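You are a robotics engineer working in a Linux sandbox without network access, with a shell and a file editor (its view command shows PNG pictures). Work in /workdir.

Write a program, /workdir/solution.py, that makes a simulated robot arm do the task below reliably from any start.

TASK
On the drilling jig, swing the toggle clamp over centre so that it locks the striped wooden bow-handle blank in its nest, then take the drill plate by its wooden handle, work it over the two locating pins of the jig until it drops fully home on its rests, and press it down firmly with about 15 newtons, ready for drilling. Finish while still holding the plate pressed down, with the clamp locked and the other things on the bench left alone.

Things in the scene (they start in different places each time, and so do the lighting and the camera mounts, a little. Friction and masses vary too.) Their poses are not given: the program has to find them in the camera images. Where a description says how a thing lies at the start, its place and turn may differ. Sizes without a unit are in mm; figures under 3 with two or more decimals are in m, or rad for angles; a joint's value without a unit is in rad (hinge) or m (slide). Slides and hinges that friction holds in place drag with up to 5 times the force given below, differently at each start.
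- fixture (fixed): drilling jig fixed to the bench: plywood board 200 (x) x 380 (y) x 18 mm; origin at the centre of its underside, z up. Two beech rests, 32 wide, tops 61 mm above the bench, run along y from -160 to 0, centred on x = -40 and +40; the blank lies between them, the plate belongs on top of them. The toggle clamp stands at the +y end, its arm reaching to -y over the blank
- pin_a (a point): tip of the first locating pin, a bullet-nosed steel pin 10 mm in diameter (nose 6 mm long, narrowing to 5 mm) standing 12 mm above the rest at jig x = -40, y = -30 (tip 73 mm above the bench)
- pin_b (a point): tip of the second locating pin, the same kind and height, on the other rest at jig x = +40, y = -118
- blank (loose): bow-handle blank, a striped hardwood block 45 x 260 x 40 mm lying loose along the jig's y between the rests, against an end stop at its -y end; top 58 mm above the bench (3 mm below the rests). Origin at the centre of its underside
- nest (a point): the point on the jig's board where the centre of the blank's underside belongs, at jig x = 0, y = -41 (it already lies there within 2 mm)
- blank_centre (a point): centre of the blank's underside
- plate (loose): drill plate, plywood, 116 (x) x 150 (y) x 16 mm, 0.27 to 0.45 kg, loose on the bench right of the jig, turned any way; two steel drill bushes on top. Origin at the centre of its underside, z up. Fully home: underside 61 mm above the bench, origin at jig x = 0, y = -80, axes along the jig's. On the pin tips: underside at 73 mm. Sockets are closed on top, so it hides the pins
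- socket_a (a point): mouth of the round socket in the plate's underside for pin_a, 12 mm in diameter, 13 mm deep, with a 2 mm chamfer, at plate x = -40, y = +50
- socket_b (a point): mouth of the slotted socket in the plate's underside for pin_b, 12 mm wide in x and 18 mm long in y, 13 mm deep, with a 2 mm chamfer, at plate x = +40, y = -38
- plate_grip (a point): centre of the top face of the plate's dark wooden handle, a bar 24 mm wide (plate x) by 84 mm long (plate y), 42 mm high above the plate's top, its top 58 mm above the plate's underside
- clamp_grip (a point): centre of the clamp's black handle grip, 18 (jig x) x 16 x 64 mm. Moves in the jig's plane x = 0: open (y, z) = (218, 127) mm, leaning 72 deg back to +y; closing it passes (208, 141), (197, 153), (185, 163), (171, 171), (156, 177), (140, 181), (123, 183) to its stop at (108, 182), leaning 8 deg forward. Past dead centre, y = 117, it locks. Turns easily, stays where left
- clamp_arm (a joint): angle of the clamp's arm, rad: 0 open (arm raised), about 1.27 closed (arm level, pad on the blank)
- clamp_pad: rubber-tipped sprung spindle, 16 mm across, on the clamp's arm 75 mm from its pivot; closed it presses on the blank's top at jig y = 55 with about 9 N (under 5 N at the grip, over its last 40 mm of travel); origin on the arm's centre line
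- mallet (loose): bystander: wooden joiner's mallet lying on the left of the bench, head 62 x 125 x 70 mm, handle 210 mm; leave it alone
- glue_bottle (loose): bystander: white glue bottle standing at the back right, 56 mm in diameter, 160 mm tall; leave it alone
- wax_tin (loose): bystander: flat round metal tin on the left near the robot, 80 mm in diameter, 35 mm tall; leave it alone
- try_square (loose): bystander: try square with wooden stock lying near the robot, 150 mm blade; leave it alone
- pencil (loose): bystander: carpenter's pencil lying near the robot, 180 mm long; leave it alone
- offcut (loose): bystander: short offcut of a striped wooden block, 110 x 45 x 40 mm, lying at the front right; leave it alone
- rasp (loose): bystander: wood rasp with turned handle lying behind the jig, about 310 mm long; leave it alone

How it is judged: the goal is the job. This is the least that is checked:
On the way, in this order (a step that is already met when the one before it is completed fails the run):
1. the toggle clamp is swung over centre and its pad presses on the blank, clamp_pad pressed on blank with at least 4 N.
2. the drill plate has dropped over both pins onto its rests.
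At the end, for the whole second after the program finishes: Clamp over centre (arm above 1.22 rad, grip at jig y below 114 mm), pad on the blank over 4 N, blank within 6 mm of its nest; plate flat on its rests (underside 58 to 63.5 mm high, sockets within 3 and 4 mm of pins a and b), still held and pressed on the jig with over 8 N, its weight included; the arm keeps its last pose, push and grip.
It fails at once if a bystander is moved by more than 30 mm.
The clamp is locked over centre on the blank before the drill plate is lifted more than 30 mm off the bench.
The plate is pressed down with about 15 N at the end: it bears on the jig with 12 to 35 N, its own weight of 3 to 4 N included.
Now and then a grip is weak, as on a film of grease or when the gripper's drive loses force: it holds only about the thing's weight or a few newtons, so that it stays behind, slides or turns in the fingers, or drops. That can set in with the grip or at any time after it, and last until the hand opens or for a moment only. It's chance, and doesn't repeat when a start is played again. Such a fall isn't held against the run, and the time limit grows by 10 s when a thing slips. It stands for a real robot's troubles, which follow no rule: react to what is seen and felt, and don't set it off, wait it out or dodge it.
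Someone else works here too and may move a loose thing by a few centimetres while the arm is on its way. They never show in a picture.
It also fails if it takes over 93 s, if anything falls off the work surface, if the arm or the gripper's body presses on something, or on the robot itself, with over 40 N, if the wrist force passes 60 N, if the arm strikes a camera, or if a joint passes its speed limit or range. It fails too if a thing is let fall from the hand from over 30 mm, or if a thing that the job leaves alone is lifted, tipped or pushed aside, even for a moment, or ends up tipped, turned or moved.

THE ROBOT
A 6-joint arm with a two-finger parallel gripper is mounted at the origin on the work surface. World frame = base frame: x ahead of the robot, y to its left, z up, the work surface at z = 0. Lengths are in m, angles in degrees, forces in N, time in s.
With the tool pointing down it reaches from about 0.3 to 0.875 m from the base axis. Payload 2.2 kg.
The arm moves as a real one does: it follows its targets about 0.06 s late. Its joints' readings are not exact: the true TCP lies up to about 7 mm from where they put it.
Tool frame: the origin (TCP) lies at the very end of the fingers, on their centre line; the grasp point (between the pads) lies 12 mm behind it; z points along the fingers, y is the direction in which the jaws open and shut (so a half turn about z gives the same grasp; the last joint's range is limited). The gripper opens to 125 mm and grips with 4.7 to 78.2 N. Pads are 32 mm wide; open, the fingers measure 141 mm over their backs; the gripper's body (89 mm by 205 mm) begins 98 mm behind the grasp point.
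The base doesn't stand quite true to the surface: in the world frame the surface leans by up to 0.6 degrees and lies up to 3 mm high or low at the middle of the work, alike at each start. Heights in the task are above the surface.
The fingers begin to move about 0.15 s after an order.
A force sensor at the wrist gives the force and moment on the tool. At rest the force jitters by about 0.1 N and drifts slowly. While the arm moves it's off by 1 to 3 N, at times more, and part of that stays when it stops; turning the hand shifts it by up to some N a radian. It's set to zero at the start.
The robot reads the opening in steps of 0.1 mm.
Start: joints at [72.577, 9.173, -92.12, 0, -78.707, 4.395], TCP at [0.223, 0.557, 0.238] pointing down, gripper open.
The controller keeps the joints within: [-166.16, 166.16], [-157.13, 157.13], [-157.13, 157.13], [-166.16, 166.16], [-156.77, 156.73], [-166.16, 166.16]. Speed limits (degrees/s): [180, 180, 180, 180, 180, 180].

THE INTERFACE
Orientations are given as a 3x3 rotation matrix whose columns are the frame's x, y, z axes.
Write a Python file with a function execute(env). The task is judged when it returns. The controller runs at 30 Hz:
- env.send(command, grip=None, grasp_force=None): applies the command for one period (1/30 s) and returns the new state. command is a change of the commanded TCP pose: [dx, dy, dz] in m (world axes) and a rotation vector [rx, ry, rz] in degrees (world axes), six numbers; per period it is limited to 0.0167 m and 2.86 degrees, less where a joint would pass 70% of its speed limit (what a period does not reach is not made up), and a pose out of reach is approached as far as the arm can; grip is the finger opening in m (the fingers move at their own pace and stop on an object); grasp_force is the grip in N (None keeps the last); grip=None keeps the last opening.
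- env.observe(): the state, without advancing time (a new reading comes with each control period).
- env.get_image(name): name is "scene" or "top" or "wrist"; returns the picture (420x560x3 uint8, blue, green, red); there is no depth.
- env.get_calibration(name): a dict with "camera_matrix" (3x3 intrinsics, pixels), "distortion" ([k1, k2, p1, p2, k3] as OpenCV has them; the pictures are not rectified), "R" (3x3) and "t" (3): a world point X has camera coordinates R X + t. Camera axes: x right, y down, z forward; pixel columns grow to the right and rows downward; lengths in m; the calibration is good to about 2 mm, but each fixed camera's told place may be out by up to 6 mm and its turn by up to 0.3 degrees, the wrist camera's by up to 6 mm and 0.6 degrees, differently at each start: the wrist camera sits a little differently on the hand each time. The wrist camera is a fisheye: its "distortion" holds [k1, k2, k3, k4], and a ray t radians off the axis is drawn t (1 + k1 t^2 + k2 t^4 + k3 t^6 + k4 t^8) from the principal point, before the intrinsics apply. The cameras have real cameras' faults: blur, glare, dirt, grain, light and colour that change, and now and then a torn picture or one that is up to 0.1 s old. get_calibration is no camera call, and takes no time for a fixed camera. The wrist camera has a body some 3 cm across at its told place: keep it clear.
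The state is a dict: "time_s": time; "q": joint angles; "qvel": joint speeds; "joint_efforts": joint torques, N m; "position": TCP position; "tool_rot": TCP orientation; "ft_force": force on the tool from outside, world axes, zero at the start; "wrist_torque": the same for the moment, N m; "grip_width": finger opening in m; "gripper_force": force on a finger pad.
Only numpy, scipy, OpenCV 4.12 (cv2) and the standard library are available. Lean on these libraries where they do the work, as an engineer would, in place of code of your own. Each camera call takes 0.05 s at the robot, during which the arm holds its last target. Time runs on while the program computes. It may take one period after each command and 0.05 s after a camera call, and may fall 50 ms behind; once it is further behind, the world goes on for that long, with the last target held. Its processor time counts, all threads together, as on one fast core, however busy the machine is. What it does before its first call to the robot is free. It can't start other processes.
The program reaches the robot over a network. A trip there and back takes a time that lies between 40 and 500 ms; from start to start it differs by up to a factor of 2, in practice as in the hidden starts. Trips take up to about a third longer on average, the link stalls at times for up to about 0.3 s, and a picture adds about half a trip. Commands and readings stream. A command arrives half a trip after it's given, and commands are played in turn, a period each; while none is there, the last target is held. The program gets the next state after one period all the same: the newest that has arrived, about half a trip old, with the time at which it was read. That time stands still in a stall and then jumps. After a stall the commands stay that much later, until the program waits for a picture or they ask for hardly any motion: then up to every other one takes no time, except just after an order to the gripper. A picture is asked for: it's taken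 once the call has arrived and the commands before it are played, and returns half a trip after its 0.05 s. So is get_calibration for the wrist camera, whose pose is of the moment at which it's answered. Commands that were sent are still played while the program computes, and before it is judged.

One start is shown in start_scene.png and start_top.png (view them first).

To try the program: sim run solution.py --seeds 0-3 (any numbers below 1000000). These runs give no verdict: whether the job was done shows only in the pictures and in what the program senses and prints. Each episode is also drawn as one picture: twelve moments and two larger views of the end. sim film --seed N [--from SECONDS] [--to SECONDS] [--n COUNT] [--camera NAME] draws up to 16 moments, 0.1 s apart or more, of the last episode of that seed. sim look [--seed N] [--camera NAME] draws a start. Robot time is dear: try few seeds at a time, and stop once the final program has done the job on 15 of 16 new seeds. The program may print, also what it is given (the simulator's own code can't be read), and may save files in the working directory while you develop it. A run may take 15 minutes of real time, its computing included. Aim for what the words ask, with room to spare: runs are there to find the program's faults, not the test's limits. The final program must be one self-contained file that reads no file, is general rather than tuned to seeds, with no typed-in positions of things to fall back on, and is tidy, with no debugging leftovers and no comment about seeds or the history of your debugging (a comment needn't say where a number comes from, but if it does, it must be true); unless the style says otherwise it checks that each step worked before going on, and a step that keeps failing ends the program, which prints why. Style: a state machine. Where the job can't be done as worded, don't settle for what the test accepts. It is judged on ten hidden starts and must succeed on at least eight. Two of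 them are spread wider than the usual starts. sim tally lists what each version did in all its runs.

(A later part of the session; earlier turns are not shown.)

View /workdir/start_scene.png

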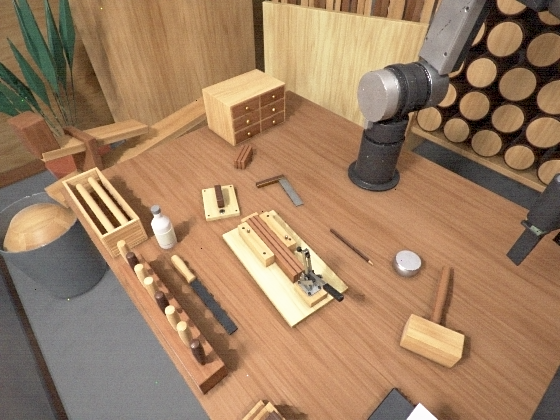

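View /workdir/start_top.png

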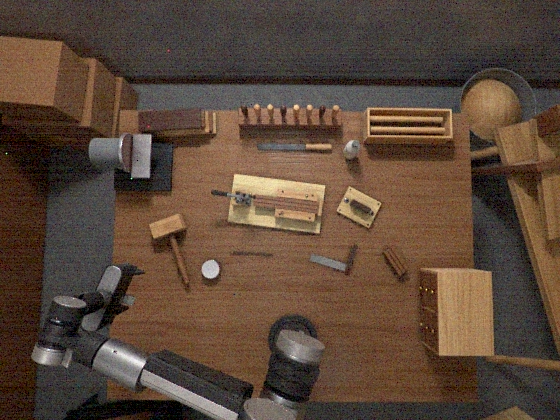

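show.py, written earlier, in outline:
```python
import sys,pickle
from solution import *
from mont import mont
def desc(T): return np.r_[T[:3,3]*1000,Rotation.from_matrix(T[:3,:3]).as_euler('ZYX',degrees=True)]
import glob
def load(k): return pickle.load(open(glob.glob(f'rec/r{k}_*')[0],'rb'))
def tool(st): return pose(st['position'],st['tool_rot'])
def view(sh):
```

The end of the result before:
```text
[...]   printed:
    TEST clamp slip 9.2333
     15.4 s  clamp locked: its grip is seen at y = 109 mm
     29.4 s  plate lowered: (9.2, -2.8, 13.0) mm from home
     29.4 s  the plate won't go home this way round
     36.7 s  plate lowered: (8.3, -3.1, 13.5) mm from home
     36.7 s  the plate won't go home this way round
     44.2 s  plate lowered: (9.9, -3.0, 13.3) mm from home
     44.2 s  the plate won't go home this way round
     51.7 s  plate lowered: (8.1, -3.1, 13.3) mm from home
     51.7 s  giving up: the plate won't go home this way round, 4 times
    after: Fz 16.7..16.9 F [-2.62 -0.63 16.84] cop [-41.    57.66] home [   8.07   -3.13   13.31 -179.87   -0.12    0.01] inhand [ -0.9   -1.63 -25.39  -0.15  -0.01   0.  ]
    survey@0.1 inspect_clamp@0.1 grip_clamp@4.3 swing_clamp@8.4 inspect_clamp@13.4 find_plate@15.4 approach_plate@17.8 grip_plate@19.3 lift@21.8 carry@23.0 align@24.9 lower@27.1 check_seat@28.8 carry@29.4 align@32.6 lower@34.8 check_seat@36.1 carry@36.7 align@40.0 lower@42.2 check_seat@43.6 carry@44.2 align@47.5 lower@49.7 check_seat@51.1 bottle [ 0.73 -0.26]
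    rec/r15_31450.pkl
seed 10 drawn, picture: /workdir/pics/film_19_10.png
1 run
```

```bash
cd /workdir; python3 show.py 14 fits | awk '$3>33' | cut -c1-170; python3 show.py 14 log 49 74 14; python3 show.py 15 log 8.5 13 5; python3 - <<'E'
from show import *
ims=[]
R=load(12);ims+=[draw(R,i) for i in (9,10,12)]
R=load(14);I=[i for i,s in enumerate(R['shots']) if s[0]=='find_plate'][1];ims+=[draw(R,i) for i in range(I,I+12)]
mont(ims,'pics/a.png',4,s=.8)
E
```

View /workdir/pics/a.png

```text
12 find_plate 36.8 plate [565.56  51.79  41.76  85.72   1.92  -0.25] rel [  -2.35   45.07 -178.74 -176.45    1.8    -0.21] 0.36 0
12 find_plate 36.8 plate [546.43  43.31  63.01 107.92   1.57  -5.26] rel [   8.69   27.29 -157.49 -154.25    1.45   -5.27] 0.91 6
13 approach_plate 38.4 plate [547.44  41.49  62.87 107.69   2.69  -5.75] rel [  1.65   0.56 -79.55 179.78   0.99  -0.59] 0.91 5
14 grip_plate 40.0 plate [546.46  41.5   61.54 107.76   2.39  -5.92] rel [  -0.93   -1.79  -25.02 -179.99   -0.44   -0.18] 0.59 3
14 grip_plate 40.0 plate [549.57  42.64  54.93 107.51   2.09 -12.5 ] rel [ -1.39   0.84 -31.92 179.73  -0.72  -6.74] 0.62 3
14 grip_plate 40.0 plate [533.24  41.12  47.51 107.62  -1.89  -4.85] rel [ -5.28 -15.82 -37.51 179.44  -4.69   0.92] 0.58 0
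14 grip_plate 40.0 plate [546.34  41.48  61.69 107.76   2.36  -5.64] rel [  -0.94   -1.89  -24.85 -180.     -0.48    0.1 ] 0.58 3
14 grip_plate 40.0 plate [559.94  49.73  46.08 109.17  -1.79  -2.77] rel [  -5.42   11.96  -41.74 -179.     -4.75    2.92] 0.33 2
14 grip_plate 40.0 plate [518.44  39.34  55.52 105.76  -3.9   10.64] rel [ -7.68 -29.57 -27.94 177.37  -6.5   16.51] 0.48 0
14 grip_plate 40.0 plate [530.78  36.89  72.55 108.15   1.97  10.  ] rel [  -0.77  -16.94  -12.42 -179.65   -0.91   15.72] 0.42 0
14 grip_plate 40.0 plate [545.65  41.53  62.75 107.6    2.1   -4.02] rel [ -1.15  -2.42 -23.72 179.82  -0.72   1.73] 0.54 3
14 grip_plate 40.0 plate [554.17  43.43  46.65 107.56   2.5  -20.42] rel [ -1.16   4.61 -40.64 179.81  -0.32 -14.67] 0.5 3
14 grip_plate 40.0 plate [563.25  48.59  52.86 107.95   0.47 -15.27] rel [ -3.    15.41 -35.38 180.    -2.38  -9.53] 0.4 2
14 grip_plate 40.0 plate [565.1   54.16  34.38 108.5   -4.54 -13.61] rel [  -8.66   17.03  -53.86 -179.95   -7.42   -7.85] 0.24 1
14 grip_plate 40.0 plate [536.32  32.97  47.23 107.29   6.93  -4.62] rel [  3.4  -15.43 -38.27 180.     4.12   1.16] 0.59 0
14 grip_plate 40.0 plate [546.43  41.34  61.52 107.67   3.6   -5.74] rel [  -0.78   -1.87  -25.04 -179.97    0.77    0.01] 0.58 3
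14 grip_plate 40.0 plate [560.48  41.08  51.38 108.42   6.99  -2.36] rel [   3.22   10.34  -36.67 -178.88    4.06    3.36] 0.36 2
14 grip_plate 40.0 plate [531.95  41.48  48.93 107.31  -2.6   -1.48] rel [ -5.94 -16.78 -35.95 179.06  -5.37   4.31] 0.57 0
14 grip_plate 40.0 plate [543.19  45.11  49.64 107.31  -2.68  -0.15] rel [ -5.95  -4.96 -36.42 179.04  -5.45   5.65] 0.55 1
14 grip_plate 40.0 plate [556.86  54.72  27.73 107.49  -7.65   1.67] rel [-12.02   8.74 -59.55 178.72 -10.41   7.53] 0.25 1
15 grip_plate 41.6 plate [551.46  41.54  55.23 107.78   3.03 -12.49] rel [   1.64    0.97  -25.91 -179.71    0.67   -0.02] 0.78 3
16 lift 44.2 held [550.09  42.23  72.65 107.95   2.32 -12.47] rel [  -0.04   -0.6   -26.13 -179.53    0.     -0.  ] 0.73 3
17 align 47.5 held [549.61  52.39 104.92  -4.82   0.22   0.31] rel [  -0.32   -0.7   -26.6  -179.88   -0.     -0.  ] 0.84 3
17 align 47.5 jig [554.7  136.61  -4.5   -4.43   0.12   0.34] rel [   1.42  -84.46 -136.48 -179.5    -0.11    0.03] 1.0 0
18 align 48.7 held [549.2   56.13  76.78  -4.49   0.29   0.34] rel [  -0.37   -0.6   -26.52 -179.94   -0.     -0.  ] 0.89 3
18 align 48.7 jig [555.1  136.66  -4.12  -4.36   0.12   0.35] rel [  -0.28  -80.87 -107.9  -179.81   -0.17    0.01] 0.98 0
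19 check_seat 52.8 held [549.96  56.13  55.36  -4.43   0.33   0.3 ] rel [ -0.3   -0.35 -26.12 180.    -0.    -0.  ] 0.95 3
19 check_seat 52.8 jig [554.6  136.23  -4.88  -4.42   0.11   0.37] rel [   0.91  -80.25  -86.78 -179.99   -0.22    0.07] 1.0 0
20 press 60.0 held [548.96  55.32  51.17  -4.13   0.52  -3.17] rel [  -0.29   -0.39  -26.06 -179.88   -0.01   -0.  ] 0.95 3
20 press 60.0 jig [554.42 136.13  -5.11  -4.41   0.11   0.37] rel [ -0.26 -84.37 -77.79 179.82  -0.4    3.55] 1.0 0
21 press 67.5 held [547.69  54.04  48.25  -4.26   0.55  -5.48] rel [  -0.31   -0.33  -26.01 -179.92   -0.     -0.  ] 0.95 3
21 press 67.5 jig [554.29 136.03  -5.22  -4.38   0.11   0.38] rel [ -1.19 -87.33 -71.37 179.92  -0.43   5.86] 1.0 0
22 check_seat 73.0 held [547.2   53.53  48.12  -4.52   0.67  -5.52] rel [  -0.29   -0.36  -25.99 -179.95   -0.     -0.  ] 0.95 3
22 check_seat 73.0 jig [554.28 135.9   -5.31  -4.39   0.11   0.38] rel [  -1.4   -87.78  -71.21 -179.87   -0.57    5.9 ] 1.0 0
23 align 77.4 held [548.99  54.99 104.18  -4.34  -0.01   0.39] rel [ -0.52  -0.49 -26.01   0.08   0.     0.  ] 0.73 3
23 align 77.4 jig [554.29 132.73  -4.63  -4.49   0.12   0.41] rel [  -1.26   76.69 -135.35   -0.07    0.14    0.02] 0.99 0
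24 align 78.6 held [548.59  52.03  76.4   -4.53   0.03   0.39] rel [ -0.59  -0.43 -25.96   0.     0.     0.  ] 0.89 3
24 align 78.6 jig [554.8  132.76  -4.06  -4.52   0.14   0.44] rel [  -0.74   79.99 -106.97    0.01    0.12    0.05] 0.98 0
25 check_seat 81.7 held [550.35  52.42  65.74  -4.36  -0.03   0.46] rel [ -0.63  -0.24 -25.54   0.05   0.01   0.  ] 0.92 3
25 check_seat 81.7 jig [554.09 132.71  -4.92  -4.49   0.15   0.46] rel [ -3.13  79.53 -96.84  -0.07   0.18  -0.  ] 0.98 0
26 check_seat 86.6 held [551.52  51.53  65.9   -4.49  -0.13   0.52] rel [ -0.63  -0.26 -25.55   0.07   0.01   0.  ] 0.92 3
26 check_seat 86.6 jig [554.06 132.65  -4.97  -4.48   0.16   0.48] rel [ -4.7   80.16 -97.15   0.07   0.29  -0.04] 0.99 0
27 align 90.8 held [548.7   51.95 103.85  -4.37   0.3    0.46] rel [  -0.32   -0.5   -26.32 -179.84   -0.01   -0.  ] 0.84 3
27 align 90.8 jig [554.75 136.65  -4.3   -4.45   0.16   0.5 ] rel [  -0.23  -84.53 -135.15 -179.92   -0.15    0.03] 1.0 0
28 align 92.0 held [549.18  55.97  76.64  -4.45   0.33   0.5 ] rel [  -0.3    -0.46  -26.27 -179.84   -0.     -0.  ] 0.89 3
28 align 92.0 jig [555.2  136.82  -3.88  -4.37   0.15   0.51] rel [  -0.28  -80.83 -107.5  -179.77   -0.18    0.01] 1.0 0
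lower 49.03 [548.78  55.66 100.9 ] [ 0.62 -0.25  2.83] [-0.41 -0.62 -3.23] [-0.02  0.   -0.01] 23.8 64.2
lower 49.73 [548.78  55.66  97.58] [ 1.27 -0.16  3.85] [-0.39 -0.57 -3.31] [-0.05  0.02 -0.01] 23.8 64.2
lower 50.21 [548.78  55.66  94.34] [ 0.97 -0.23  3.31] [-0.48 -0.64 -2.95] [-0.04  0.04 -0.01] 23.8 64.2
lower 50.7 [548.78  55.66  90.16] [ 1.02 -0.24  3.67] [-0.56 -0.46 -3.2 ] [-0.05  0.02 -0.01] 23.8 64.2
lower 51.14 [548.78  55.66  86.19] [ 1.12 -0.22  3.66] [-0.33 -0.55 -2.86] [-0.02 -0.01 -0.01] 23.8 64.2
lower 51.58 [548.78  55.66  82.14] [ 1.29 -0.2   3.61] [-0.27 -0.56 -2.98] [-0.03 -0.01 -0.02] 23.8 64.2
lower 52.08 [548.78  55.66  78.29] [ 0.84 -0.15  3.73] [-2.38  0.51  4.01] [-0.2   0.86 -0.11] 23.8 63.7
press 53.27 [548.78  55.66  78.24] [ 0.99 -0.    3.23] [-5.97  2.63 15.34] [-0.39  1.83 -0.22] 23.8 62.3
press 53.76 [545.52  55.32  77.5 ] [4.25 0.33 3.97] [-5.91  2.8  15.53] [-0.39  1.82 -0.21] 23.8 62.3
press 54.52 [545.79  55.65  77.69] [3.94 0.01 3.76] [-3.85  3.27 16.16] [-0.26  1.29 -0.2 ] 23.8 62.2
press 55.29 [545.84  55.94  77.7 ] [ 3.85 -0.04  2.99] [-2.09  2.86 15.35] [-0.39  0.77 -0.18] 23.8 62.2
press 56.02 [545.43  56.09  77.29] [ 4.22 -0.01  2.68] [-1.22  2.38 11.91] [-0.3   0.41 -0.1 ] 23.8 62.4
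press 56.86 [545.05  56.19  76.91] [4.53 0.05 2.36] [-0.5   1.95 10.7 ] [-0.38  0.1  -0.07] 23.8 62.4
press 57.68 [544.46  56.31  76.35] [5.02 0.06 2.24] [0.65 1.67 9.9 ] [-0.42 -0.14 -0.01] 23.8 62.5
press 58.37 [543.54  56.44  75.47] [ 5.7  -0.05  2.42] [ 1.22  1.31 10.12] [-0.51 -0.39  0.09] 23.8 62.4
press 59.21 [542.61  56.58  74.58] [ 6.38 -0.21  2.63] [1.67 0.68 8.97] [-0.65 -0.56  0.13] 23.8 62.5
press 60.09 [542.61  56.58  74.58] [ 6.38 -0.21  2.63] [1.69 0.65 9.05] [-0.66 -0.57  0.14] 23.8 62.5
press 61.15 [542.52  56.57  74.54] [ 6.47 -0.2   2.67] [1.71 0.62 8.98] [-0.65 -0.57  0.15] 23.8 62.5
press 61.88 [539.34  56.25  73.05] [ 9.02 -0.11  4.04] [ 2.48  0.91 10.11] [-0.69 -1.03  0.21] 23.8 62.2
press 62.66 [538.35  56.36  72.19] [ 9.61 -0.35  4.34] [ 5.14 -0.38  9.61] [-0.91 -1.45  0.13] 23.8 62.3
press 63.09 [537.35  56.25  71.25] [10.61 -0.25  5.28] [ 5.2  -0.31  9.67] [-0.88 -1.44  0.13] 23.8 62.3
press 63.86 [536.55  56.35  70.49] [11.41 -0.34  6.01] [ 5.64 -0.02 10.52] [-0.84 -1.5   0.15] 23.8 62.3
press 64.59 [535.97  56.48  69.92] [11.92 -0.43  6.02] [ 5.55 -0.44 11.93] [-1.08 -1.46  0.08] 23.8 62.2
press 65.37 [535.65  56.59  69.59] [12.25 -0.44  5.76] [ 6.32 -0.62 12.8 ] [-1.2  -1.58  0.06] 23.8 62.2
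press 66.06 [535.46  56.69  69.39] [12.39 -0.5   5.35] [ 7.65 -0.68 13.79] [-1.26 -1.91  0.05] 23.8 62.2
press 66.83 [535.28  56.82  69.18] [12.51 -0.64  4.99] [ 8.29 -1.3  12.68] [-1.33 -2.2   0.05] 23.8 62.3
press 68.04 [535.28  56.82  69.18] [12.51 -0.64  4.99] [ 8.32 -1.48 12.69] [-1.33 -2.2   0.06] 23.8 62.3
work_in 68.82 [535.28  56.82  69.88] [12.51 -0.64  4.29] [ 8.33 -1.39 12.6 ] [-1.33 -2.2   0.05] 23.8 62.3
work_in 69.27 [535.31  56.93  70.16] [12.48 -0.75  4.03] [ 9.29 -1.54 10.35] [-1.29 -2.5   0.08] 23.8 62.3
work_in 69.75 [535.45  55.4   70.16] [12.33  0.78  4.03] [ 9.63 -2.12  9.38] [-1.37 -2.55  0.11] 23.8 62.3
work_in 70.17 [533.53  60.43  70.16] [14.23 -4.27  4.04] [ 6.25 -0.88 10.11] [-1.1  -2.09 -0.06] 23.8 62.2
work_in 70.62 [539.97  52.18  70.16] [7.55 4.17 4.28] [17.84 -9.21 -0.19] [-2.78 -4.74  0.01] 23.8 62.2
work_in 71.14 [529.7   59.48  70.16] [18.51 -4.35  4.17] [-2.56 -7.4  18.9 ] [-1.89 -0.5  -0.27] 23.8 62.2
work_in 71.57 [536.    56.58  70.16] [11.17 -0.6   4.71] [16.83 -1.34  2.45] [-0.71 -4.45 -0.25] 23.8 61.2
check_seat 72.31 [535.28  56.82  70.16] [12.1  -1.16  3.87] [ 9.11 -3.58  6.66] [-1.49 -2.43 -0.2 ] 23.8 61.2
carry 73.26 [535.28  56.82  84.47] [ 12.1   -1.15 -10.45] [ 9.11 -3.53  6.55] [-1.48 -2.41 -0.21] 23.8 61.2
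carry 73.73 [535.33  56.82 130.15] [ -2.11  -1.17 -24.58] [-2.24 -0.28 -4.82] [ 0.17  0.18 -0.04] 23.8 61.8
swing_clamp 8.53 [569.44 310.72 108.93] [ 0.07  0.5  -0.44] [ 0.92  1.01 -1.5 ] [ 0.49 -0.18 -0.21] 18.0 10.0
swing_clamp 8.72 [569.06 307.19 114.23] [ 0.48  4.06 -5.86] [-0.08  1.97 -1.07] [ 0.65  0.05 -0.25] 18.0 10.0
swing_clamp 8.91 [568.41 301.19 122.18] [  0.98   8.67 -11.33] [-0.44  4.83 -4.92] [ 1.38 -0.05 -0.22] 18.0 10.0
swing_clamp 9.07 [567.71 294.72 129.58] [ 0.95  8.25 -9.02] [-2.46  1.34 -1.6 ] [ 0.65  0.64 -0.25] 18.0 10.0
swing_clamp 9.23 [566.98 287.98 136.26] [ 1.06  9.23 -8.64] [-3.2   2.18 -2.08] [ 0.91  0.89 -0.24] 18.0 10.0
swing_clamp 9.4 [566.21 280.86 142.22] [ 1.12 10.03 -8.15] [-4.21  3.13 -1.42] [ 1.09  1.04 -0.25] 18.0 10.0
swing_clamp 9.54 [565.35 272.98 147.47] [ 1.24 11.69 -7.97] [-4.36  3.07 -1.32] [ 0.95  1.08 -0.24] 18.0 10.0
swing_clamp 9.72 [564.42 264.44 152.  ] [ 4.37 10.4  -5.16] [ 0.38 -0.21  0.31] [0.01 0.   0.01] 25.4 0.0
swing_clamp 9.9 [563.45 255.6  155.82] [ 3.42 10.8  -4.6 ] [ 0.26  0.09 -0.18] [0.01 0.01 0.01] 26.0 0.0
swing_clamp 10.02 [562.46 246.48 158.91] [ 3.19 14.32 -5.07] [-0.5  -0.05 -0.45] [-0.02  0.01 -0.01] 26.0 0.0
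swing_clamp 10.22 [561.41 236.98 161.29] [ 0.92 13.97 -3.74] [-3.84  0.56 -2.9 ] [ 0.29  0.3  -0.06] 17.9 10.0
swing_clamp 10.41 [560.31 226.95 163.  ] [ 0.98 14.39 -3.23] [-1.68  1.99 -3.25] [ 0.69  0.66 -0.11] 18.0 10.0
swing_clamp 10.56 [559.2  216.83 163.91] [ 0.95 15.2  -2.84] [-2.28  1.28 -6.1 ] [ 0.64  0.7  -0.12] 18.0 10.0
swing_clamp 10.74 [558.18 207.59 163.77] [ 0.48 12.54 -2.07] [ -1.98   1.3  -11.88] [ 0.65  0.6  -0.06] 17.9 10.0
swing_clamp 10.88 [557.62 202.51 163.05] [ 0.57 13.54 -1.04] [ -1.36  12.22 -16.17] [ 3.26  0.41 -0.03] 18.0 10.0
swing_clamp 11.05 [557.54 201.77 162.89] [0.24 9.89 0.61] [-3.28 17.02 -9.85] [ 4.44  0.93 -0.05] 18.0 10.0
swing_clamp 11.12 [557.39 200.38 162.89] [ 0.29 10.18  0.88] [-3.52 17.89 -8.14] [ 4.65  1.07 -0.03] 18.0 10.0
swing_clamp 11.41 [556.95 196.37 162.88] [ 0.67 13.71  0.97] [-3.78 18.3  -7.75] [ 4.71  1.11 -0.05] 18.0 10.0
swing_clamp 11.52 [556.55 192.75 162.87] [ 1.07 17.33  0.98] [-3.72 18.3  -7.75] [ 4.69  1.11 -0.06] 18.0 10.0
swing_clamp 11.72 [556.45 191.85 162.87] [ 0.93 15.92  1.36] [-4.58 19.1  -5.36] [ 4.97  1.31 -0.06] 18.0 10.0
swing_clamp 12.17 [556.45 191.85 162.87] [0.23 9.82 2.08] [-4.92 20.55 -3.58] [ 5.26  1.46 -0.02] 18.0 10.0
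swing_clamp 12.3 [556.47 192.66 163.04] [0.21 9.01 1.91] [-4.94 20.54 -3.72] [ 5.24  1.45 -0.03] 18.0 10.0
swing_clamp 12.5 [556.61 198.55 164.29] [0.07 3.12 0.66] [-4.94 20.61 -3.57] [ 5.25  1.46 -0.03] 18.0 10.0
swing_clamp 12.67 [556.61 198.72 164.32] [0.13 4.07 0.82] [-3.51 13.81 -5.61] [3.42 1.11 0.03] 18.0 10.0
swing_clamp 12.84 [556.61 198.72 164.32] [0.15 4.24 0.84] [-3.54 12.5  -5.28] [3.17 1.12 0.02] 18.0 10.0
```

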